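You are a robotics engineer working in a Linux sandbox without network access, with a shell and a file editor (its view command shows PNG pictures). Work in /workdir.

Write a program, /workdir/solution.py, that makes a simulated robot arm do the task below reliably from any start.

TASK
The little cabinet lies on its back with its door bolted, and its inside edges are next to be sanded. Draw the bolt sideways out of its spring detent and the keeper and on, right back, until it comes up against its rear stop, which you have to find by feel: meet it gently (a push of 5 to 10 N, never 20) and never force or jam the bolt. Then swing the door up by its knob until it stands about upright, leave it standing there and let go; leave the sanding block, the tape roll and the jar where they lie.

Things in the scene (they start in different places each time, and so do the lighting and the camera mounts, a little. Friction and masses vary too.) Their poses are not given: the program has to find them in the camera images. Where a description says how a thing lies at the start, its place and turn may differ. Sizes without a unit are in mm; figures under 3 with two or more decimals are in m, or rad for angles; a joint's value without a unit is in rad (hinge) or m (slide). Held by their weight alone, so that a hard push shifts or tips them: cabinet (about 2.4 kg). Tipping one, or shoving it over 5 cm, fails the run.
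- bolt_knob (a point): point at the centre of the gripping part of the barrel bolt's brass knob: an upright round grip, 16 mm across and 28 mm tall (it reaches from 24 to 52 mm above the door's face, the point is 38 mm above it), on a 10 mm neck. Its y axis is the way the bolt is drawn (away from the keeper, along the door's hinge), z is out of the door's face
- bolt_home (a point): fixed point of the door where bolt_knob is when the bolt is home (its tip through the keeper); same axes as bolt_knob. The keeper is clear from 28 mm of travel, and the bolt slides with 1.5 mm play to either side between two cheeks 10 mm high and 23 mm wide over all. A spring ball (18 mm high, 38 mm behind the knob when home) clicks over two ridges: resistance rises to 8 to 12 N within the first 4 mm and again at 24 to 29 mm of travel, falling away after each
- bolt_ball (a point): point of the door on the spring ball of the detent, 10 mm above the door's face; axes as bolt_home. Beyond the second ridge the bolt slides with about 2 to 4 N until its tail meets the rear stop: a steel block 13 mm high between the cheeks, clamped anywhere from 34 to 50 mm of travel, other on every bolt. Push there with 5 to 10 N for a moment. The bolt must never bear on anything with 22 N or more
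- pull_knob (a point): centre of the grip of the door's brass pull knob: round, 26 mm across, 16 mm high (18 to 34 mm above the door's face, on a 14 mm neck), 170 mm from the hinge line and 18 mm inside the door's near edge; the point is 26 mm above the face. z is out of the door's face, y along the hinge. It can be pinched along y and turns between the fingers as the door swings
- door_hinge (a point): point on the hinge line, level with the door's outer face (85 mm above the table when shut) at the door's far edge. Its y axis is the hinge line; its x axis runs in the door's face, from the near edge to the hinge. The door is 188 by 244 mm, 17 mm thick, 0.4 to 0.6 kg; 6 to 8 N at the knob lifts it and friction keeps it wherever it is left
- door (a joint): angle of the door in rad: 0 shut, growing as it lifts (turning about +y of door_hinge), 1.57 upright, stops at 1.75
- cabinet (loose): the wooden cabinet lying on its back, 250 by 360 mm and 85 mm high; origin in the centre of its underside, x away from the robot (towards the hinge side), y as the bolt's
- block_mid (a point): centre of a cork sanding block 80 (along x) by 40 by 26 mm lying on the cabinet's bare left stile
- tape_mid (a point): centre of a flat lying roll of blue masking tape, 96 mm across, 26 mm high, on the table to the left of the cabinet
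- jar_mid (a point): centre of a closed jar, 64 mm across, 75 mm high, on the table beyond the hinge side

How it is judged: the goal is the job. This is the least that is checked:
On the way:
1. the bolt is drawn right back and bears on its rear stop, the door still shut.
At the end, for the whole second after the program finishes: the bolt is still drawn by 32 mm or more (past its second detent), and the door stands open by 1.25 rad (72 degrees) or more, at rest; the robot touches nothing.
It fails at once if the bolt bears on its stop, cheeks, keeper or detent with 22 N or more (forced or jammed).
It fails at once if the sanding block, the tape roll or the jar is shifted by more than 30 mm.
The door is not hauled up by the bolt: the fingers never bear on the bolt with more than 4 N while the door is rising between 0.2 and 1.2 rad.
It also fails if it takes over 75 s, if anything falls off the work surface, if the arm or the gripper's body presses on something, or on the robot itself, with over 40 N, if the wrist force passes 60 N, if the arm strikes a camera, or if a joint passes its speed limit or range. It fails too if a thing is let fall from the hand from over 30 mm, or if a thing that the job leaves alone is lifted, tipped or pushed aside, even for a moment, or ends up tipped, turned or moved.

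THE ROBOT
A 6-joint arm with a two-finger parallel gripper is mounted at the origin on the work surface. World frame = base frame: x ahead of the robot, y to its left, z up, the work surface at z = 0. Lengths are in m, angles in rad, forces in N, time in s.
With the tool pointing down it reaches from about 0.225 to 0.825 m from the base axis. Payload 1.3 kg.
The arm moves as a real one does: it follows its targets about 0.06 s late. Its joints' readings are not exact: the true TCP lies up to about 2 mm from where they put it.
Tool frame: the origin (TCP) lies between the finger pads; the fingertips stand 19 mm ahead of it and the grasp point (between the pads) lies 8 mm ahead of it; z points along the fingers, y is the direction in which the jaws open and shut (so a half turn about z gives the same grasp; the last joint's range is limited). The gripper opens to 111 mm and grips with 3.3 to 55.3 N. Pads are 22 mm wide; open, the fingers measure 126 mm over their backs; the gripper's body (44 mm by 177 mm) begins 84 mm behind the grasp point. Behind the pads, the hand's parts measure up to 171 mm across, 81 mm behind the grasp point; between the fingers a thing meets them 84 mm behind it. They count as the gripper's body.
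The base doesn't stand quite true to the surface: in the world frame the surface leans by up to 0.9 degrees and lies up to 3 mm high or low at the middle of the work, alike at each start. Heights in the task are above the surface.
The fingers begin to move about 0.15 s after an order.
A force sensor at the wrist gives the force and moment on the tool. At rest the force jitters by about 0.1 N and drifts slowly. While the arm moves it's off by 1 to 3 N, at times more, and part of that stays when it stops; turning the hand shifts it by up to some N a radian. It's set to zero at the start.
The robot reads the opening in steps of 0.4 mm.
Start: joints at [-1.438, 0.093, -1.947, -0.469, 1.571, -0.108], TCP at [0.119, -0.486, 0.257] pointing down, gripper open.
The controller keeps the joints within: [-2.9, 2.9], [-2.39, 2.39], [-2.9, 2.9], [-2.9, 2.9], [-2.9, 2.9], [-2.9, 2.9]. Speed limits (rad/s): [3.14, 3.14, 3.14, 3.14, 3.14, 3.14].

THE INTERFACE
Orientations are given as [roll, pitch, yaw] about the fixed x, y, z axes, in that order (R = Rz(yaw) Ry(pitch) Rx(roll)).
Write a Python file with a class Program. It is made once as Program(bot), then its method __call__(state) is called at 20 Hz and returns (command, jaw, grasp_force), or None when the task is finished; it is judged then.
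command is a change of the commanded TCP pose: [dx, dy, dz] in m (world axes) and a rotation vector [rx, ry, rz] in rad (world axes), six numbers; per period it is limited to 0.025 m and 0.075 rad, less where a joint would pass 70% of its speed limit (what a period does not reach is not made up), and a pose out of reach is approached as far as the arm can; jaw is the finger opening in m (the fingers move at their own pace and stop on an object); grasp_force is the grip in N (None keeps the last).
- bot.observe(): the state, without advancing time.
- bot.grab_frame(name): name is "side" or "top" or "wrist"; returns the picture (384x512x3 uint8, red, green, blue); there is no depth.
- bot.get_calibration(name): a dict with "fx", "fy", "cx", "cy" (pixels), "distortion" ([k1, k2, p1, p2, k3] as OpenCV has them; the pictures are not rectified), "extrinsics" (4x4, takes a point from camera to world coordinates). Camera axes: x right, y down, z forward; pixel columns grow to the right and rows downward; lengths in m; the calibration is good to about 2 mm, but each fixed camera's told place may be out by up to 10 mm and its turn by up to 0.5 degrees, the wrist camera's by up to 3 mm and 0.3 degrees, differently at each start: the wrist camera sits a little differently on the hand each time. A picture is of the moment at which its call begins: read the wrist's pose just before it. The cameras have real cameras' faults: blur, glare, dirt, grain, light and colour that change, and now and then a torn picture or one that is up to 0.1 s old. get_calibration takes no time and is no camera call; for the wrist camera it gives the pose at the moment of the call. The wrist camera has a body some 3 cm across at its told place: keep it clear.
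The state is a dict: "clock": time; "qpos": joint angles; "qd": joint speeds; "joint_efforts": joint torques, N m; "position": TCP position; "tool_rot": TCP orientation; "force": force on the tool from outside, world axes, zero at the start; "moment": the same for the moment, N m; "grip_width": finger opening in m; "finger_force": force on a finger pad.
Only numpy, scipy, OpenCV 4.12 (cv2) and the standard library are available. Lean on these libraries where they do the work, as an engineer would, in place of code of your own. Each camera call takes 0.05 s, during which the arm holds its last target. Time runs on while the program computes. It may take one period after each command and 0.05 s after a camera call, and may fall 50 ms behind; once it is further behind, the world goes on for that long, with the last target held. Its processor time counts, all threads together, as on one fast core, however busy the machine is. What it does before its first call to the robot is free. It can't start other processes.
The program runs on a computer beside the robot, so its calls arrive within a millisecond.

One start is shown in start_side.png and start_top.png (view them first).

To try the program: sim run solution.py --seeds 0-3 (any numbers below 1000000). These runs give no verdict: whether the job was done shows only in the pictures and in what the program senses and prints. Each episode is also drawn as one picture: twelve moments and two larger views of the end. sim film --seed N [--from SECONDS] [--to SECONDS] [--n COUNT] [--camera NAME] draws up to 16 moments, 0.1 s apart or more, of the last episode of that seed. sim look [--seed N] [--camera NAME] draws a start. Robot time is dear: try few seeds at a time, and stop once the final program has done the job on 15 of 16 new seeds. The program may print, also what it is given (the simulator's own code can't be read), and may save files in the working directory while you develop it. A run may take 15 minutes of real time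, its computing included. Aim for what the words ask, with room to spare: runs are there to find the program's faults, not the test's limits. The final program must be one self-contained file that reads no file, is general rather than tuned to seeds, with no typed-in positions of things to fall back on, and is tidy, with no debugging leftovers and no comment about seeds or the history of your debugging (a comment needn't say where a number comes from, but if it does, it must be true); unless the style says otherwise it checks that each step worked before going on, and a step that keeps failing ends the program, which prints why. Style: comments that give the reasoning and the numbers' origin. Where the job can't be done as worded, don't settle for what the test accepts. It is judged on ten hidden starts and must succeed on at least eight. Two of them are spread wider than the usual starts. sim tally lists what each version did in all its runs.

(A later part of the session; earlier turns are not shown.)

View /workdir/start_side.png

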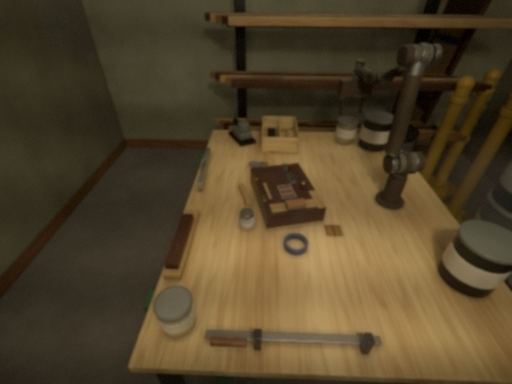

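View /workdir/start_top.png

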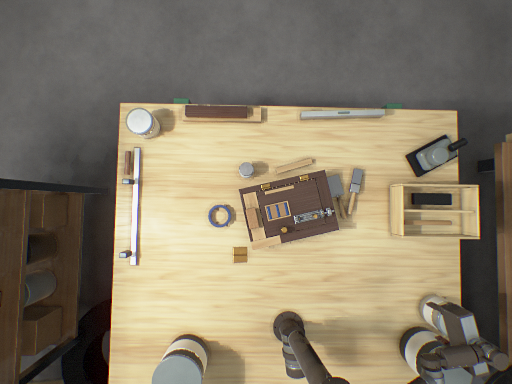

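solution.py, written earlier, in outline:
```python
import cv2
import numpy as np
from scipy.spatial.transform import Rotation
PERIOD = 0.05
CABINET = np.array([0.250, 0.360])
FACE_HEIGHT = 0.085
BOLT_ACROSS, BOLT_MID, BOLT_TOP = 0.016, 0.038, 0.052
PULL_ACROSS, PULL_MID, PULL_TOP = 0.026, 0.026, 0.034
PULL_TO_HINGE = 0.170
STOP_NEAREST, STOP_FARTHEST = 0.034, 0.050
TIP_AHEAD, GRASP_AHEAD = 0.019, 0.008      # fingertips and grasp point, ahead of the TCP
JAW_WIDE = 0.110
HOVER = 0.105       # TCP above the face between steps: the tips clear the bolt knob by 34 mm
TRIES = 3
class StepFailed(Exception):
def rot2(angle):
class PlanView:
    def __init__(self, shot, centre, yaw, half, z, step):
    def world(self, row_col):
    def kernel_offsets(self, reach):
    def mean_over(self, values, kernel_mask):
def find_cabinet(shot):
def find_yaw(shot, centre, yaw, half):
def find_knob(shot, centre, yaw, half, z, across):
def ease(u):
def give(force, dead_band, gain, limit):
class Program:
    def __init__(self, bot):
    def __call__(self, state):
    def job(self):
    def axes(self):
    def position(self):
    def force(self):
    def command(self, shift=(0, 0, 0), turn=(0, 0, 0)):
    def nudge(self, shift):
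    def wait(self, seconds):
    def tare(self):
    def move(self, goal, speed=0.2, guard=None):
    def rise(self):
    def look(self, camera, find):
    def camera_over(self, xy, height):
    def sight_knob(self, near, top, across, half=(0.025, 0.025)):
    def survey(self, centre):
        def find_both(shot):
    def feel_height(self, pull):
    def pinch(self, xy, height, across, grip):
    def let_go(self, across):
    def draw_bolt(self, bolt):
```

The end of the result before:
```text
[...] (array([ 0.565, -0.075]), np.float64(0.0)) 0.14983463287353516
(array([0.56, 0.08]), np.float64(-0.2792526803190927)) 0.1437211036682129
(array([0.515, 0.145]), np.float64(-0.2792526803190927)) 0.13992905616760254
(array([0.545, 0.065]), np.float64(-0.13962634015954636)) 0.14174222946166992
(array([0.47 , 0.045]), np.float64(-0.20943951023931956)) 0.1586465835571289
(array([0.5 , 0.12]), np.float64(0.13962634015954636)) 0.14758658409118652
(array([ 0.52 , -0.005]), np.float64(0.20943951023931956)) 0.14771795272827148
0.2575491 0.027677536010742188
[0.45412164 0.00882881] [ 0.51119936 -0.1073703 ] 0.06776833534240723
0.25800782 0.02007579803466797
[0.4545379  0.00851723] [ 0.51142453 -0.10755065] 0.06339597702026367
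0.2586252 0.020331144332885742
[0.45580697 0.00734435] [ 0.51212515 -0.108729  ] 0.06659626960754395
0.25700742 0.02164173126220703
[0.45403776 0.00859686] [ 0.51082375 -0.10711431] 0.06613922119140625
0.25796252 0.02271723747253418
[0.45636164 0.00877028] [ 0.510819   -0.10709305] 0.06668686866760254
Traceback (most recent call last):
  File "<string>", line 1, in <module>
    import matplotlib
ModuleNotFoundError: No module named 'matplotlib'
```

```bash
cd /workdir; cat > show.py <<'E'
import pickle,glob,sys,numpy as np
from solution import rot2
fs=sorted(glob.glob('data/r_*')); d=pickle.load(open(fs[int(sys.argv[1])],'rb'))
key=sys.argv[2]; ev=int(sys.argv[3]) if len(sys.argv)>3 else 1
p0=None
for i,l in enumerate(d['log']):
    if any(k in l['names'] for k in key.split(',')) and not ({'sight_knob','look','rise'}&set(l['names'])) and i%ev==0:
        A=np.eye(3);A[:2,:2]=rot2(l['yaw'])
        if p0 is None:p0=l['position']
        print('%.2f %-14s'%(l['clock'],'/'.join(l['names'][-2:])[-14:]),'p %.2f %.2f %.2f'%tuple((l['position']-p0)@A*1e3),'e %.1f %.1f %.1f'%tuple((l['target']-l['position'])@A*1e3),'f %.1f %.1f %.1f'%tuple(l['f']),'w %.1f ff %.1f'%(l['grip_width']*1e3,l['finger_force']))
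E
cat solution.py dbg_tail.py > dbg.py; sim run dbg.py --seeds 1-1
```

```text
seed 1: stopped at 6.62 s: the program stopped with an error, or used up its computing time (6.62 s, 0.22 s of it while the program computed)
  peaks (forces smoothed over 0.04 s; joint_speed as a share of its limit): {'wrist_N': 1.88, 'joint_speed': 0.31}
  printed:
    Traceback (most recent call last):
      File "/workdir/dbg.py", line 401, in __call__
        r=super().__call__(st)
      File "/workdir/dbg.py", line 175, in __call__
        return next(self.steps, None)
      File "/workdir/dbg.py", line 185, in job
        pull, bolt = yield from self.survey(centre)
                     ^^^^^^^^^^^^^^^^^^^^^^^^^^^^^^
      File "/workdir/dbg.py", line 280, in survey
        self.yaw = yield from self.look(
                   ^^^^^^^^^^^^^^^^^^^^^
      File "/workdir/dbg.py", line 252, in look
        flat = np.hstack(result)
    TypeError: 'numpy.float64' object is not iterable
seed 1 drawn, picture: /workdir/pics/film_2_1.png
1 run
```

```bash
cd /workdir; sed -i 's/flat = np.hstack(result)/flat = np.r_[result]/' solution.py; cat solution.py dbg_tail.py > dbg.py; sim run dbg.py --seeds 1-1; python3 show.py -1 feel_height | tail -12;  python3 show.py -1 draw_bolt 2
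```

```text
seed 1: ran (53.62 s, 0.22 s of it while the program computed)
  peaks (forces smoothed over 0.04 s; joint_speed as a share of its limit): {'wrist_N': 14.43, 'joint_speed': 0.31}
  printed:
    travel 0.04833416911706423 [-0.0026979   0.04719039]
    pull moved [-0.00327766  0.00188926] face 0.08958641714286221 yaw 0.25862188754366633
    data/r_179922322175.pkl
seed 1 drawn, picture: /workdir/pics/film_3_1.png
1 run
10.37 ob/feel_height p -17.52 14.62 -198.96 e 3.8 4.0 -11.5 f 0.2 -0.3 0.2 w 0.4 ff 0.0
10.42 ob/feel_height p -17.52 14.62 -199.36 e 3.8 4.0 -11.5 f 0.1 -0.1 0.0 w 0.4 ff 0.0
10.47 ob/feel_height p -17.52 14.62 -199.76 e 3.8 4.0 -11.5 f 0.3 -0.2 0.2 w 0.4 ff 0.0
10.52 ob/feel_height p -17.52 14.62 -200.16 e 3.8 4.0 -11.5 f 0.4 -0.4 0.1 w 0.4 ff 0.0
10.57 ob/feel_height p -17.52 14.62 -200.56 e 3.8 4.0 -11.5 f 0.3 0.1 -0.1 w 0.4 ff 0.0
10.62 ob/feel_height p -17.52 14.62 -200.96 e 3.8 4.0 -11.5 f 0.6 -0.1 -0.1 w 0.4 ff 0.0
10.67 ob/feel_height p -17.52 14.62 -201.36 e 3.8 4.0 -11.5 f 0.2 -0.0 0.1 w 0.4 ff 0.0
10.72 ob/feel_height p -17.52 14.62 -201.76 e 3.8 4.0 -11.5 f 0.1 -0.2 0.1 w 0.4 ff 0.0
10.77 ob/feel_height p -17.52 14.62 -202.16 e 3.8 4.0 -11.5 f 0.2 0.0 -0.1 w 0.4 ff 0.0
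10.82 ob/feel_height p -17.52 14.62 -202.56 e 3.8 4.0 -11.5 f 0.2 0.2 0.1 w 0.4 ff 0.0
10.87 ob/feel_height p -17.52 14.62 -202.96 e 3.8 4.0 -11.5 f -0.0 0.1 0.5 w 0.4 ff 0.3
10.92 ob/feel_height p -17.47 14.61 -203.03 e 3.8 4.0 -11.8 f -1.6 0.8 3.4 w 0.4 ff 1.7
13.22 pinch/move     p 0.00 0.00 0.00 e 14.2 2.5 -10.8 f 0.3 -0.1 0.4 w 0.4 ff 0.0
13.32 pinch/move     p 5.82 -1.41 -1.94 e 31.3 -1.1 -8.8 f 0.6 1.3 -1.0 w 0.4 ff 0.0
13.42 pinch/move     p 27.89 -6.57 -1.39 e 34.8 -1.6 -9.4 f -0.8 -0.8 -0.7 w 10.4 ff 0.0
13.52 pinch/move     p 53.57 -11.93 -1.27 e 26.9 -0.2 -9.5 f 0.7 -0.9 -0.5 w 25.5 ff 0.0
13.62 pinch/wait     p 72.92 -14.24 -1.26 e 10.2 1.6 -9.5 f 1.1 -1.1 -0.1 w 40.1 ff 0.0
13.72 pinch/wait     p 77.93 -13.84 -1.17 e 5.2 1.1 -9.6 f 0.0 0.0 -0.3 w 43.6 ff 0.0
13.82 tare/wait      p 78.91 -13.43 -0.75 e 4.2 0.7 -10.0 f 0.5 -0.3 -0.6 w 44.0 ff 0.0
13.92 tare/wait      p 79.36 -14.06 -0.38 e 3.8 1.4 -10.4 f 0.0 0.1 -0.1 w 44.0 ff 0.0
14.02 pinch/move     p 79.57 -14.62 -0.28 e 3.6 1.9 -12.1 f -0.1 -0.2 0.1 w 44.0 ff 0.0
14.12 pinch/move     p 79.75 -14.72 -1.67 e 3.4 2.0 -15.0 f -0.1 0.0 0.0 w 44.0 ff 0.0
14.22 pinch/move     p 82.26 -16.49 -2.88 e 0.9 3.8 -20.2 f 0.1 -0.5 1.5 w 44.0 ff 0.0
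14.32 pinch/move     p 81.73 -17.08 -9.59 e 1.4 4.4 -21.2 f -0.2 0.3 0.7 w 44.0 ff 0.0
14.42 pinch/move     p 80.67 -17.02 -18.60 e 2.5 4.3 -20.7 f -0.5 0.0 -0.0 w 44.0 ff 0.0
14.52 pinch/move     p 79.99 -17.04 -27.71 e 3.1 4.3 -20.0 f -0.6 0.7 0.2 w 44.0 ff 0.0
14.62 pinch/move     p 79.56 -17.03 -36.55 e 3.6 4.3 -18.9 f 0.2 0.4 0.3 w 44.0 ff 0.0
14.72 pinch/move     p 79.32 -17.01 -44.54 e 3.8 4.3 -17.3 f -0.3 -0.2 0.5 w 44.0 ff 0.0
14.82 pinch/move     p 79.22 -16.91 -51.07 e 3.9 4.2 -15.1 f -0.1 -0.3 0.0 w 44.0 ff 0.0
14.92 pinch/move     p 79.16 -16.84 -55.51 e 4.0 4.1 -12.3 f -0.2 0.2 0.2 w 44.0 ff 0.0
15.02 pinch/wait     p 79.16 -16.82 -57.20 e 4.0 4.1 -10.6 f -0.3 -0.5 0.2 w 44.0 ff 0.0
15.12 tare/wait      p 79.40 -16.95 -56.95 e 3.7 4.3 -10.8 f -0.3 -0.3 0.6 w 44.0 ff 0.0
15.22 tare/wait      p 79.37 -16.92 -57.00 e 3.8 4.2 -10.8 f -0.4 -0.3 0.2 w 44.0 ff 0.0
15.32 raw_bolt/pinch p 79.31 -16.88 -57.09 e 3.8 4.2 -10.7 f 0.1 0.1 -0.2 w 44.0 ff 0.0
15.42 raw_bolt/pinch p 79.35 -16.91 -57.03 e 3.8 4.2 -10.7 f 0.2 -0.2 0.3 w 44.0 ff 0.0
15.52 raw_bolt/pinch p 79.38 -16.94 -56.97 e 3.7 4.2 -10.8 f 0.3 -0.1 0.2 w 43.2 ff 0.0
15.62 raw_bolt/pinch p 79.35 -16.91 -57.03 e 3.8 4.2 -10.7 f 0.1 -0.1 0.0 w 41.7 ff 0.0
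15.72 raw_bolt/pinch p 79.33 -16.88 -57.07 e 3.8 4.2 -10.7 f 0.1 -0.1 -0.1 w 39.4 ff 0.0
15.82 raw_bolt/pinch p 79.38 -16.89 -57.01 e 3.8 4.2 -10.7 f 0.1 -0.1 -0.2 w 37.4 ff 0.0
15.92 raw_bolt/pinch p 79.40 -16.89 -56.99 e 3.7 4.2 -10.8 f 0.1 0.1 -0.0 w 35.5 ff 0.0
16.02 raw_bolt/pinch p 79.36 -16.87 -57.04 e 3.8 4.2 -10.7 f -0.1 -0.0 -0.0 w 33.6 ff 0.0
16.12 raw_bolt/pinch p 79.36 -16.87 -57.05 e 3.8 4.2 -10.7 f -0.2 -0.1 -0.2 w 31.7 ff 0.0
16.22 raw_bolt/pinch p 79.38 -16.89 -57.01 e 3.7 4.2 -10.8 f -0.2 -0.1 0.0 w 29.7 ff 0.0
16.32 raw_bolt/pinch p 79.38 -16.89 -57.01 e 3.7 4.2 -10.7 f -0.0 0.1 0.1 w 27.4 ff 0.0
16.42 raw_bolt/pinch p 79.36 -16.87 -57.04 e 3.8 4.2 -10.7 f -0.1 0.0 -0.1 w 25.5 ff 0.0
16.52 raw_bolt/pinch p 79.37 -16.88 -57.03 e 3.8 4.2 -10.7 f -0.3 0.0 -0.1 w 23.5 ff 0.0
16.62 raw_bolt/pinch p 79.58 -16.48 -57.07 e 3.6 3.8 -10.7 f 0.1 0.2 -0.0 w 21.6 ff 0.0
16.72 raw_bolt/pinch p 79.82 -15.63 -57.19 e 3.3 3.0 -10.6 f -0.9 1.1 0.8 w 19.7 ff 0.4
16.82 raw_bolt/pinch p 80.10 -14.70 -57.40 e 3.0 2.2 -10.4 f -0.6 1.4 0.5 w 17.4 ff 0.8
16.92 raw_bolt/pinch p 80.32 -14.19 -57.44 e 2.8 2.1 -10.3 f -0.1 1.8 1.4 w 15.8 ff 5.0
17.02 raw_bolt/pinch p 80.32 -14.26 -57.42 e 2.8 2.3 -10.3 f 0.3 2.0 0.7 w 15.8 ff 5.0
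17.12 raw_bolt/pinch p 80.18 -14.42 -57.43 e 3.0 2.6 -10.3 f 0.3 2.4 1.0 w 15.8 ff 5.0
17.22 raw_bolt/pinch p 80.13 -14.42 -57.44 e 3.0 2.7 -10.3 f 0.3 3.0 1.2 w 15.8 ff 5.0
17.32 raw_bolt/pinch p 80.12 -14.43 -57.44 e 3.0 2.9 -10.2 f 0.5 3.3 1.2 w 15.8 ff 5.0
17.42 raw_bolt/pinch p 80.08 -14.42 -57.44 e 3.1 3.1 -10.2 f 1.0 3.4 1.3 w 15.4 ff 7.2
17.52 raw_bolt/pinch p 79.99 -14.43 -57.46 e 3.2 3.3 -10.1 f 1.2 3.8 1.8 w 15.4 ff 11.7
17.62 raw_bolt/pinch p 79.92 -14.43 -57.47 e 3.3 3.5 -10.0 f 0.9 4.3 2.2 w 15.1 ff 16.1
17.72 raw_bolt/pinch p 79.90 -14.43 -57.47 e 3.3 3.7 -9.9 f 1.3 4.5 2.3 w 15.1 ff 20.6
17.82 raw_bolt/pinch p 79.83 -14.44 -57.49 e 3.4 4.0 -9.8 f 1.0 4.8 2.8 w 15.1 ff 25.0
17.92 raw_bolt/pinch p 79.81 -14.43 -57.49 e 3.5 4.2 -9.6 f 1.4 5.0 3.0 w 15.1 ff 25.0
18.02 job/draw_bolt  p 79.74 -14.44 -57.50 e 3.6 4.7 -9.5 f 0.9 5.2 3.3 w 15.1 ff 25.0
18.12 job/draw_bolt  p 79.72 -14.41 -57.49 e 3.6 5.2 -9.5 f 1.4 4.6 3.5 w 15.1 ff 25.0
18.22 job/draw_bolt  p 79.05 -14.35 -57.45 e 4.3 5.8 -9.5 f 1.3 3.4 2.4 w 15.1 ff 25.0
18.32 job/draw_bolt  p 78.61 -14.28 -57.40 e 4.7 6.3 -9.5 f 2.3 1.8 0.2 w 15.1 ff 25.0
18.42 job/draw_bolt  p 78.59 -14.19 -57.33 e 4.8 6.8 -9.6 f 4.0 -0.3 -2.1 w 15.1 ff 25.0
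18.52 job/draw_bolt  p 78.57 -14.11 -57.26 e 4.9 7.3 -9.7 f 5.5 -2.0 -3.9 w 15.1 ff 25.0
18.62 job/draw_bolt  p 78.30 -13.94 -57.26 e 5.2 7.8 -9.8 f 5.0 -2.5 -3.9 w 15.1 ff 25.0
18.72 job/draw_bolt  p 78.13 -13.82 -57.26 e 5.5 8.2 -9.8 f 4.9 -3.0 -3.7 w 15.1 ff 25.0
18.82 job/draw_bolt  p 77.97 -13.73 -57.26 e 5.8 8.7 -9.9 f 4.9 -3.0 -3.7 w 15.1 ff 25.0
18.92 job/draw_bolt  p 77.80 -13.64 -57.26 e 6.0 9.3 -9.9 f 4.9 -3.0 -3.5 w 15.1 ff 25.0
19.02 job/draw_bolt  p 77.63 -13.54 -57.27 e 6.3 9.8 -10.0 f 4.9 -3.1 -3.4 w 15.1 ff 25.0
19.12 job/draw_bolt  p 77.46 -13.45 -57.27 e 6.5 10.3 -10.0 f 4.9 -3.2 -3.5 w 15.1 ff 25.0
19.22 job/draw_bolt  p 77.30 -13.36 -57.27 e 6.8 10.8 -10.0 f 5.1 -3.2 -3.2 w 15.1 ff 25.0
19.32 job/draw_bolt  p 77.13 -13.26 -57.28 e 7.0 11.3 -10.1 f 5.2 -3.3 -3.2 w 15.1 ff 25.0
19.42 job/draw_bolt  p 76.96 -13.17 -57.28 e 7.3 11.8 -10.1 f 5.3 -3.2 -3.1 w 15.1 ff 25.0
19.52 job/draw_bolt  p 76.81 -13.00 -57.30 e 7.5 12.2 -10.1 f 5.0 -3.4 -3.0 w 15.1 ff 25.0
19.62 job/draw_bolt  p 76.79 -12.54 -57.30 e 7.6 12.4 -10.1 f 4.6 -3.3 -2.8 w 15.1 ff 25.0
19.72 job/draw_bolt  p 76.79 -12.03 -57.31 e 7.7 12.4 -10.2 f 4.4 -3.4 -2.6 w 15.1 ff 25.0
19.82 job/draw_bolt  p 76.79 -11.78 -57.30 e 7.8 12.8 -10.2 f 4.9 -4.1 -3.2 w 15.1 ff 25.1
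19.92 job/draw_bolt  p 76.74 -11.57 -57.30 e 7.9 13.2 -10.2 f 4.5 -4.2 -3.0 w 15.1 ff 25.1
20.02 job/draw_bolt  p 76.54 -11.40 -57.30 e 8.2 13.6 -10.3 f 4.4 -4.1 -3.1 w 15.1 ff 25.1
20.12 job/draw_bolt  p 76.37 -11.23 -57.31 e 8.4 14.0 -10.3 f 4.3 -3.9 -3.0 w 15.1 ff 25.1
20.22 job/draw_bolt  p 76.20 -11.07 -57.30 e 8.7 14.5 -10.3 f 4.3 -3.8 -2.8 w 15.1 ff 25.1
20.32 job/draw_bolt  p 76.05 -10.86 -57.31 e 8.9 14.9 -10.3 f 4.3 -4.2 -3.1 w 15.1 ff 25.1
20.42 job/draw_bolt  p 75.89 -10.70 -57.31 e 9.1 15.3 -10.4 f 4.6 -4.0 -3.1 w 15.1 ff 25.1
20.52 job/draw_bolt  p 75.76 -10.47 -57.31 e 9.4 15.7 -10.4 f 4.4 -4.3 -2.8 w 15.1 ff 25.2
20.62 job/draw_bolt  p 75.64 -10.26 -57.31 e 9.5 16.1 -10.4 f 4.0 -4.9 -2.9 w 15.1 ff 25.2
20.72 job/draw_bolt  p 75.54 -10.00 -57.32 e 9.7 16.4 -10.4 f 4.0 -5.2 -2.5 w 15.1 ff 25.2
20.82 job/draw_bolt  p 75.40 -9.77 -57.31 e 9.9 16.8 -10.5 f 3.7 -5.4 -2.6 w 15.1 ff 25.2
20.92 job/draw_bolt  p 75.27 -9.52 -57.32 e 10.1 17.1 -10.5 f 3.4 -5.7 -2.8 w 15.1 ff 25.2
21.02 job/draw_bolt  p 75.13 -9.28 -57.32 e 10.2 17.5 -10.5 f 3.5 -5.7 -2.4 w 15.1 ff 25.2
21.12 job/draw_bolt  p 75.03 -8.99 -57.32 e 10.4 17.8 -10.5 f 3.4 -5.9 -2.6 w 15.1 ff 25.2
21.22 job/draw_bolt  p 74.89 -8.71 -57.33 e 10.6 18.1 -10.5 f 3.2 -6.2 -2.6 w 15.1 ff 25.2
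21.32 job/draw_bolt  p 74.77 -8.42 -57.33 e 10.7 18.4 -10.5 f 2.9 -6.3 -2.5 w 15.1 ff 25.2
21.42 job/draw_bolt  p 74.65 -8.11 -57.34 e 10.9 18.7 -10.5 f 3.0 -6.3 -2.2 w 15.1 ff 25.3
21.52 job/draw_bolt  p 74.55 -7.74 -57.35 e 11.0 19.0 -10.5 f 2.7 -6.3 -2.4 w 15.1 ff 25.3
21.62 job/draw_bolt  p 74.53 -7.10 -57.37 e 11.0 18.9 -10.5 f 2.1 -6.0 -1.9 w 15.1 ff 25.3
21.72 job/draw_bolt  p 74.55 -5.72 -57.43 e 11.0 18.1 -10.5 f 0.9 -4.5 0.2 w 15.1 ff 25.2
21.82 job/draw_bolt  p 76.47 -0.38 -57.54 e 9.1 13.4 -10.3 f -0.9 -0.4 2.8 w 15.1 ff 25.1
21.92 job/draw_bolt  p 77.54 2.45 -57.52 e 8.0 11.2 -10.4 f -1.9 -2.2 1.4 w 15.1 ff 25.1
22.02 job/draw_bolt  p 77.61 3.89 -57.56 e 7.9 10.3 -10.3 f -4.5 -3.0 2.3 w 15.1 ff 25.1
22.12 job/draw_bolt  p 77.65 5.14 -57.58 e 7.7 9.7 -10.3 f -5.3 -3.0 3.0 w 15.1 ff 25.1
22.22 job/draw_bolt  p 77.65 6.05 -57.58 e 7.6 9.4 -10.2 f -5.3 -3.3 3.1 w 15.1 ff 25.1
22.32 job/draw_bolt  p 77.65 6.85 -57.59 e 7.6 9.2 -10.2 f -5.1 -3.6 3.0 w 15.1 ff 25.1
22.42 job/draw_bolt  p 77.65 7.61 -57.59 e 7.5 9.0 -10.2 f -5.1 -3.4 2.7 w 15.1 ff 25.1
22.52 job/draw_bolt  p 77.65 8.36 -57.59 e 7.4 8.9 -10.1 f -5.1 -3.4 2.9 w 15.1 ff 25.1
22.62 job/draw_bolt  p 77.65 9.10 -57.59 e 7.3 8.7 -10.1 f -4.7 -3.1 2.8 w 15.1 ff 25.1
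22.72 job/draw_bolt  p 77.65 9.83 -57.60 e 7.2 8.6 -10.1 f -4.7 -3.3 2.5 w 15.1 ff 25.1
22.82 job/draw_bolt  p 77.65 10.55 -57.60 e 7.1 8.5 -10.1 f -4.3 -3.0 2.5 w 15.1 ff 25.1
22.92 job/draw_bolt  p 77.65 11.27 -57.60 e 7.1 8.4 -10.1 f -3.9 -2.9 2.4 w 15.1 ff 25.1
23.02 job/draw_bolt  p 77.65 11.96 -57.61 e 7.0 8.3 -10.0 f -4.0 -2.7 2.2 w 15.1 ff 25.1
23.12 job/draw_bolt  p 77.65 12.65 -57.61 e 6.9 8.2 -10.0 f -4.2 -2.5 2.0 w 15.1 ff 25.1
23.22 job/draw_bolt  p 77.66 13.34 -57.61 e 6.9 8.1 -10.0 f -3.7 -3.0 2.2 w 15.1 ff 25.1
23.32 job/draw_bolt  p 77.66 14.03 -57.62 e 6.8 8.0 -10.0 f -4.2 -2.8 2.4 w 15.1 ff 25.1
23.42 job/draw_bolt  p 77.65 14.56 -57.61 e 6.8 8.1 -10.0 f -3.6 -3.2 1.7 w 15.1 ff 25.1
23.52 job/draw_bolt  p 77.65 14.86 -57.60 e 6.7 8.4 -10.0 f -3.1 -4.0 1.0 w 15.1 ff 25.1
23.62 job/draw_bolt  p 77.64 15.14 -57.59 e 6.7 8.7 -10.0 f -2.8 -4.4 0.8 w 15.1 ff 25.1
23.72 job/draw_bolt  p 77.64 15.38 -57.58 e 6.7 9.0 -10.1 f -2.4 -5.1 -0.0 w 15.1 ff 25.1
23.82 job/draw_bolt  p 77.63 15.64 -57.56 e 6.7 9.2 -10.1 f -1.9 -5.8 -0.3 w 15.1 ff 25.1
23.92 job/draw_bolt  p 77.63 15.88 -57.56 e 6.7 9.3 -10.1 f -1.7 -5.9 -0.6 w 15.1 ff 25.1
24.02 job/draw_bolt  p 77.63 16.02 -57.56 e 6.7 9.4 -10.1 f -1.4 -5.9 -0.8 w 15.1 ff 25.1
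24.12 job/draw_bolt  p 77.63 16.29 -57.57 e 6.7 9.5 -10.1 f -1.5 -5.9 -0.8 w 15.1 ff 25.1
24.22 job/draw_bolt  p 77.64 16.74 -57.58 e 6.7 9.3 -10.0 f -1.9 -5.4 -0.2 w 15.1 ff 25.1
24.32 job/draw_bolt  p 77.64 17.35 -57.60 e 6.7 9.0 -10.0 f -2.1 -5.5 0.1 w 15.1 ff 25.1
24.42 job/draw_bolt  p 77.65 18.05 -57.63 e 6.7 8.6 -10.0 f -2.7 -4.4 0.4 w 15.1 ff 25.1
24.52 job/draw_bolt  p 77.66 18.74 -57.65 e 6.6 8.2 -10.0 f -2.7 -3.8 0.7 w 15.1 ff 25.1
24.62 job/draw_bolt  p 77.68 19.60 -57.68 e 6.6 7.7 -10.0 f -4.0 -3.1 1.3 w 15.1 ff 25.1
24.72 job/draw_bolt  p 77.70 20.54 -57.70 e 6.5 7.0 -9.9 f -4.5 -2.4 2.1 w 15.1 ff 25.1
24.82 job/draw_bolt  p 77.71 21.44 -57.72 e 6.4 6.4 -9.9 f -5.0 -1.7 2.6 w 15.1 ff 25.0
24.92 job/draw_bolt  p 77.72 22.34 -57.74 e 6.3 5.8 -9.8 f -5.5 -1.3 3.1 w 15.1 ff 25.0
25.02 job/draw_bolt  p 77.73 23.27 -57.75 e 6.2 5.2 -9.8 f -5.8 -1.0 3.5 w 15.1 ff 25.0
25.12 job/draw_bolt  p 77.73 23.91 -57.75 e 6.1 4.9 -9.7 f -5.2 -0.8 3.3 w 15.1 ff 25.0
25.22 job/draw_bolt  p 77.72 24.20 -57.73 e 6.0 4.9 -9.7 f -4.7 -0.9 2.8 w 15.1 ff 25.0
25.32 job/draw_bolt  p 77.72 24.37 -57.72 e 5.9 5.0 -9.7 f -4.6 -1.4 2.5 w 15.1 ff 25.0
25.42 job/draw_bolt  p 77.72 24.51 -57.72 e 5.8 5.2 -9.7 f -4.7 -1.4 2.2 w 15.1 ff 25.0
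25.52 job/draw_bolt  p 77.71 24.63 -57.71 e 5.8 5.3 -9.7 f -4.5 -1.8 1.6 w 15.1 ff 25.0
25.62 job/draw_bolt  p 77.71 24.76 -57.70 e 5.7 5.5 -9.7 f -4.3 -2.1 1.5 w 15.1 ff 25.0
25.72 job/draw_bolt  p 77.71 24.93 -57.69 e 5.6 5.6 -9.7 f -4.1 -2.5 1.1 w 15.1 ff 25.0
25.82 job/draw_bolt  p 77.70 25.09 -57.68 e 5.6 5.8 -9.8 f -4.0 -2.6 0.9 w 15.1 ff 25.0
25.92 job/draw_bolt  p 77.70 25.30 -57.68 e 5.5 5.9 -9.8 f -3.8 -2.8 0.7 w 15.1 ff 25.0
26.02 job/draw_bolt  p 77.70 25.62 -57.68 e 5.5 5.8 -9.8 f -3.7 -2.9 0.7 w 15.1 ff 25.0
26.12 job/draw_bolt  p 77.70 25.99 -57.68 e 5.4 5.8 -9.8 f -3.8 -3.1 0.3 w 15.1 ff 25.0
26.22 job/draw_bolt  p 77.70 26.36 -57.68 e 5.4 5.7 -9.8 f -3.7 -3.0 0.2 w 15.1 ff 25.0
26.32 job/draw_bolt  p 77.70 26.75 -57.68 e 5.3 5.6 -9.8 f -3.6 -3.0 0.2 w 15.1 ff 25.0
26.42 job/draw_bolt  p 77.70 27.14 -57.68 e 5.3 5.5 -9.8 f -4.1 -3.1 0.0 w 15.1 ff 25.0
26.52 job/draw_bolt  p 77.70 27.54 -57.68 e 5.2 5.4 -9.8 f -3.7 -3.1 0.0 w 15.1 ff 25.0
26.62 job/draw_bolt  p 77.70 27.94 -57.68 e 5.1 5.3 -9.8 f -3.9 -3.0 -0.3 w 15.1 ff 25.0
26.72 job/draw_bolt  p 77.70 28.32 -57.68 e 5.1 5.2 -9.8 f -4.2 -3.0 0.0 w 15.1 ff 25.0
26.82 job/draw_bolt  p 77.70 28.73 -57.68 e 5.0 5.1 -9.8 f -4.2 -3.3 -0.0 w 15.1 ff 25.0
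26.92 job/draw_bolt  p 77.70 29.13 -57.68 e 5.0 5.0 -9.8 f -4.1 -3.1 -0.0 w 15.1 ff 25.0
27.02 job/draw_bolt  p 77.70 29.54 -57.68 e 4.9 4.9 -9.8 f -4.0 -3.1 -0.3 w 15.1 ff 25.0
27.12 job/draw_bolt  p 77.70 29.94 -57.68 e 4.8 4.8 -9.8 f -4.1 -3.3 -0.5 w 15.1 ff 25.0
27.22 job/draw_bolt  p 77.70 30.34 -57.68 e 4.8 4.7 -9.8 f -3.9 -3.3 -0.8 w 15.1 ff 25.0
27.32 job/draw_bolt  p 77.70 30.74 -57.68 e 4.7 4.6 -9.8 f -3.9 -3.2 -1.0 w 15.1 ff 25.0
27.42 job/draw_bolt  p 77.70 31.14 -57.67 e 4.7 4.5 -9.8 f -3.9 -3.1 -1.2 w 15.1 ff 25.0
27.52 job/draw_bolt  p 77.70 31.54 -57.67 e 4.6 4.4 -9.8 f -4.1 -3.3 -1.5 w 15.1 ff 25.0
27.62 job/draw_bolt  p 77.70 31.93 -57.66 e 4.5 4.3 -9.8 f -4.0 -3.0 -1.6 w 15.1 ff 25.0
27.72 job/draw_bolt  p 77.70 32.32 -57.65 e 4.5 4.2 -9.8 f -4.1 -3.0 -2.2 w 15.1 ff 25.0
27.82 job/draw_bolt  p 77.70 32.70 -57.64 e 4.4 4.2 -9.8 f -4.1 -3.0 -2.4 w 15.1 ff 25.0
27.92 job/draw_bolt  p 77.70 33.06 -57.62 e 4.3 4.1 -9.9 f -4.0 -3.0 -3.1 w 15.1 ff 25.0
28.02 job/draw_bolt  p 77.70 33.40 -57.62 e 4.3 4.1 -9.9 f -3.8 -2.9 -3.3 w 15.1 ff 25.0
28.12 job/draw_bolt  p 77.70 33.60 -57.60 e 4.2 4.2 -10.0 f -3.3 -3.3 -4.0 w 15.1 ff 25.0
28.22 job/draw_bolt  p 77.69 33.63 -57.59 e 4.2 4.4 -10.1 f -2.9 -3.6 -4.8 w 15.1 ff 25.0
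28.32 job/draw_bolt  p 77.68 33.65 -57.57 e 4.2 4.7 -10.2 f -2.4 -4.4 -5.4 w 15.1 ff 25.0
28.42 job/draw_bolt  p 77.68 33.68 -57.55 e 4.2 5.0 -10.3 f -2.1 -4.9 -6.0 w 15.1 ff 25.0
28.52 job/draw_bolt  p 77.67 33.70 -57.55 e 4.2 5.3 -10.4 f -2.0 -5.3 -5.8 w 15.1 ff 25.0
28.62 job/draw_bolt  p 77.67 33.72 -57.55 e 4.2 5.5 -10.6 f -2.1 -5.4 -5.9 w 15.1 ff 25.0
28.72 job/draw_bolt  p 77.67 33.73 -57.55 e 4.2 5.8 -10.7 f -2.1 -5.7 -5.9 w 15.1 ff 25.0
28.82 job/draw_bolt  p 77.67 33.75 -57.56 e 4.2 6.1 -10.8 f -2.0 -5.9 -5.9 w 15.1 ff 25.0
28.92 job/draw_bolt  p 77.67 33.77 -57.56 e 4.2 6.4 -10.9 f -2.0 -6.2 -6.0 w 15.1 ff 25.0
29.02 job/draw_bolt  p 77.66 33.79 -57.56 e 4.2 6.7 -11.0 f -1.8 -6.5 -6.0 w 15.1 ff 25.0
29.12 job/draw_bolt  p 77.66 33.81 -57.56 e 4.2 7.0 -11.1 f -1.7 -6.7 -6.0 w 15.1 ff 25.0
29.22 job/draw_bolt  p 77.66 33.82 -57.56 e 4.2 7.2 -11.3 f -1.8 -6.9 -6.0 w 15.1 ff 25.0
29.32 job/draw_bolt  p 77.66 33.84 -57.56 e 4.2 7.5 -11.4 f -1.7 -7.3 -6.0 w 15.1 ff 25.0
29.42 job/draw_bolt  p 77.65 33.86 -57.56 e 4.2 7.8 -11.5 f -1.6 -7.4 -5.9 w 15.1 ff 25.0
29.52 job/draw_bolt  p 77.65 33.88 -57.56 e 4.2 8.1 -11.6 f -1.6 -7.7 -6.0 w 15.1 ff 25.0
29.62 draw_bolt/wait p 77.65 33.89 -57.57 e 4.2 8.2 -11.7 f -1.5 -8.1 -5.9 w 15.1 ff 25.0
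29.72 draw_bolt/wait p 77.65 33.90 -57.57 e 4.2 8.2 -11.7 f -1.5 -8.1 -5.8 w 15.1 ff 25.0
29.82 draw_bolt/wait p 77.65 33.90 -57.57 e 4.2 8.2 -11.7 f -1.6 -8.1 -5.9 w 15.1 ff 25.0
29.92 draw_bolt/wait p 77.65 33.90 -57.57 e 4.2 8.2 -11.7 f -1.5 -8.2 -5.8 w 15.1 ff 25.0
30.02 draw_bolt/wait p 77.65 33.90 -57.57 e 4.2 8.2 -11.7 f -1.6 -8.1 -6.0 w 15.1 ff 25.0
30.12 draw_bolt/wait p 77.65 33.90 -57.57 e 4.2 8.2 -11.7 f -1.6 -8.1 -5.9 w 15.1 ff 25.0
30.22 draw_bolt/wait p 77.65 33.90 -57.57 e 4.2 8.2 -11.7 f -1.6 -8.1 -5.9 w 15.1 ff 25.0
30.32 draw_bolt/wait p 77.65 33.90 -57.56 e 4.2 8.2 -11.7 f -1.6 -8.1 -5.8 w 15.1 ff 25.0
30.42 draw_bolt/wait p 77.65 33.90 -57.57 e 4.2 8.2 -11.7 f -1.5 -8.1 -5.9 w 15.1 ff 25.0
30.52 draw_bolt/wait p 77.65 33.90 -57.57 e 4.2 8.2 -11.7 f -1.5 -8.2 -6.0 w 15.1 ff 25.0
30.62 job/draw_bolt  p 77.65 33.90 -57.57 e 4.2 8.1 -11.7 f -1.5 -8.1 -5.8 w 15.1 ff 25.0
30.72 job/draw_bolt  p 77.65 33.90 -57.57 e 4.2 7.9 -11.7 f -1.4 -8.1 -5.9 w 15.1 ff 25.0
30.82 job/draw_bolt  p 77.65 33.90 -57.57 e 4.2 7.7 -11.7 f -1.5 -8.1 -5.9 w 15.1 ff 25.0
30.92 job/draw_bolt  p 77.65 33.90 -57.57 e 4.2 7.5 -11.7 f -1.5 -8.2 -5.9 w 15.1 ff 25.0
31.02 job/draw_bolt  p 77.65 33.90 -57.57 e 4.2 7.3 -11.7 f -1.5 -8.1 -5.9 w 15.1 ff 25.0
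31.12 job/draw_bolt  p 77.65 33.90 -57.56 e 4.2 7.1 -11.7 f -1.6 -8.1 -5.9 w 15.1 ff 25.0
31.22 job/draw_bolt  p 77.65 33.90 -57.57 e 4.2 6.9 -11.7 f -1.5 -8.1 -5.8 w 15.1 ff 25.0
31.32 job/draw_bolt  p 77.65 33.90 -57.57 e 4.2 6.7 -11.7 f -1.5 -8.0 -5.8 w 15.1 ff 25.0
31.42 job/draw_bolt  p 77.65 33.90 -57.57 e 4.2 6.5 -11.7 f -1.5 -8.2 -5.8 w 15.1 ff 25.0
31.52 job/draw_bolt  p 77.65 33.90 -57.57 e 4.2 6.3 -11.7 f -1.5 -8.2 -5.8 w 15.1 ff 25.0
31.62 job/draw_bolt  p 77.65 33.90 -57.57 e 4.2 6.1 -11.7 f -1.6 -8.1 -6.0 w 15.1 ff 25.0
31.72 job/draw_bolt  p 77.65 33.89 -57.56 e 4.2 5.9 -11.7 f -1.7 -8.2 -5.9 w 15.1 ff 25.0
31.82 job/draw_bolt  p 77.65 33.89 -57.57 e 4.2 5.7 -11.7 f -1.7 -8.1 -5.8 w 15.1 ff 25.0
31.92 job/draw_bolt  p 77.65 33.89 -57.56 e 4.2 5.5 -11.7 f -1.6 -8.1 -5.9 w 15.1 ff 25.0
32.02 job/draw_bolt  p 77.65 33.89 -57.57 e 4.2 5.3 -11.7 f -1.6 -8.1 -5.9 w 15.1 ff 25.0
32.12 job/draw_bolt  p 77.65 33.89 -57.57 e 4.2 5.1 -11.7 f -1.6 -8.1 -6.0 w 15.1 ff 25.0
32.22 job/draw_bolt  p 77.65 33.89 -57.56 e 4.2 4.9 -11.7 f -1.8 -8.1 -5.9 w 15.1 ff 25.0
32.32 job/draw_bolt  p 77.65 33.89 -57.56 e 4.2 4.7 -11.7 f -1.8 -8.2 -5.9 w 15.1 ff 25.0
32.42 job/draw_bolt  p 77.65 33.89 -57.56 e 4.2 4.5 -11.7 f -1.7 -8.1 -5.9 w 15.1 ff 25.0
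32.52 job/draw_bolt  p 77.65 33.88 -57.56 e 4.2 4.3 -11.7 f -1.7 -8.1 -5.9 w 15.1 ff 25.0
32.62 job/draw_bolt  p 77.65 33.88 -57.56 e 4.2 4.1 -11.7 f -1.8 -8.1 -5.9 w 15.1 ff 25.0
32.72 job/draw_bolt  p 77.65 33.88 -57.56 e 4.2 3.9 -11.7 f -1.8 -8.1 -5.8 w 15.1 ff 25.0
32.82 job/draw_bolt  p 77.65 33.88 -57.56 e 4.2 3.7 -11.7 f -1.7 -8.1 -5.8 w 15.1 ff 25.0
32.92 job/draw_bolt  p 77.65 33.88 -57.56 e 4.2 3.5 -11.7 f -1.7 -8.2 -5.8 w 15.1 ff 25.0
33.02 job/draw_bolt  p 77.65 33.88 -57.56 e 4.2 3.3 -11.7 f -1.8 -8.2 -5.7 w 15.1 ff 25.0
33.12 job/draw_bolt  p 77.64 33.87 -57.57 e 4.2 3.1 -11.7 f -1.9 -8.0 -5.8 w 15.1 ff 25.0
33.22 job/draw_bolt  p 77.64 33.85 -57.57 e 4.2 3.0 -11.7 f -1.8 -7.6 -5.6 w 15.1 ff 25.0
33.32 job/draw_bolt  p 77.63 33.84 -57.57 e 4.2 2.8 -11.7 f -1.8 -7.4 -5.6 w 15.1 ff 25.0
33.42 job/draw_bolt  p 77.63 33.83 -57.57 e 4.3 2.6 -11.7 f -1.8 -7.2 -5.6 w 15.1 ff 25.0
33.52 job/draw_bolt  p 77.63 33.82 -57.57 e 4.3 2.4 -11.7 f -1.8 -7.0 -5.5 w 15.1 ff 25.0
33.62 job/draw_bolt  p 77.63 33.81 -57.58 e 4.3 2.2 -11.7 f -1.8 -6.8 -5.4 w 15.1 ff 25.0
33.72 job/draw_bolt  p 77.62 33.80 -57.58 e 4.3 2.0 -11.7 f -1.7 -6.6 -5.3 w 15.1 ff 25.0
33.82 job/draw_bolt  p 77.62 33.79 -57.58 e 4.3 1.8 -11.7 f -1.7 -6.4 -5.4 w 15.1 ff 25.0
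33.92 job/draw_bolt  p 77.62 33.78 -57.58 e 4.3 1.6 -11.7 f -1.9 -6.2 -5.2 w 15.1 ff 25.0
34.02 job/draw_bolt  p 77.62 33.77 -57.58 e 4.3 1.4 -11.7 f -1.8 -6.1 -5.3 w 15.1 ff 25.0
34.12 job/draw_bolt  p 77.61 33.76 -57.58 e 4.3 1.3 -11.7 f -1.8 -5.8 -5.2 w 15.1 ff 25.0
34.22 job/draw_bolt  p 77.61 33.75 -57.59 e 4.3 1.1 -11.7 f -1.8 -5.8 -5.2 w 15.1 ff 25.0
34.32 job/draw_bolt  p 77.61 33.74 -57.59 e 4.3 0.9 -11.7 f -1.7 -5.6 -5.1 w 15.1 ff 25.0
34.42 job/draw_bolt  p 77.60 33.73 -57.59 e 4.3 0.7 -11.6 f -1.8 -5.3 -5.1 w 15.1 ff 25.0
34.52 job/draw_bolt  p 77.60 33.72 -57.59 e 4.3 0.5 -11.6 f -1.6 -5.2 -4.8 w 15.1 ff 25.0
34.62 job/draw_bolt  p 77.60 33.71 -57.59 e 4.3 0.3 -11.6 f -1.8 -4.9 -4.7 w 15.1 ff 25.0
34.72 job/draw_bolt  p 77.60 33.70 -57.60 e 4.3 0.1 -11.6 f -1.8 -4.9 -4.8 w 15.1 ff 25.0
34.82 job/draw_bolt  p 77.59 33.66 -57.60 e 4.3 -0.0 -11.6 f -1.9 -4.5 -4.6 w 15.1 ff 25.0
34.92 job/draw_bolt  p 77.61 33.58 -57.61 e 4.3 -0.2 -11.6 f -2.7 -2.9 -4.4 w 15.1 ff 25.0
35.02 let_go/wait    p 77.63 33.48 -57.63 e 4.2 -0.2 -11.6 f -4.6 -1.0 -3.1 w 15.1 ff 25.0
35.12 let_go/wait    p 77.69 33.39 -57.73 e 4.2 -0.1 -11.5 f -7.5 1.6 0.6 w 15.1 ff 25.0
35.22 let_go/wait    p 80.76 34.21 -56.19 e 1.1 -0.9 -13.0 f -0.5 -0.9 -1.3 w 18.5 ff 0.0
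35.32 let_go/wait    p 83.80 33.94 -53.57 e -1.9 -0.6 -15.7 f 1.2 -0.7 -0.2 w 32.0 ff 0.0
35.42 let_go/wait    p 83.10 32.75 -54.25 e -1.2 0.6 -15.0 f 0.4 0.6 0.7 w 42.5 ff 0.0
35.52 let_go/wait    p 82.38 31.61 -55.22 e -0.5 1.7 -14.0 f 0.4 -0.4 0.6 w 43.6 ff 0.0
35.62 let_go/wait    p 81.21 29.32 -55.67 e 0.7 4.0 -13.6 f -0.0 -0.4 0.2 w 44.0 ff 0.0
```

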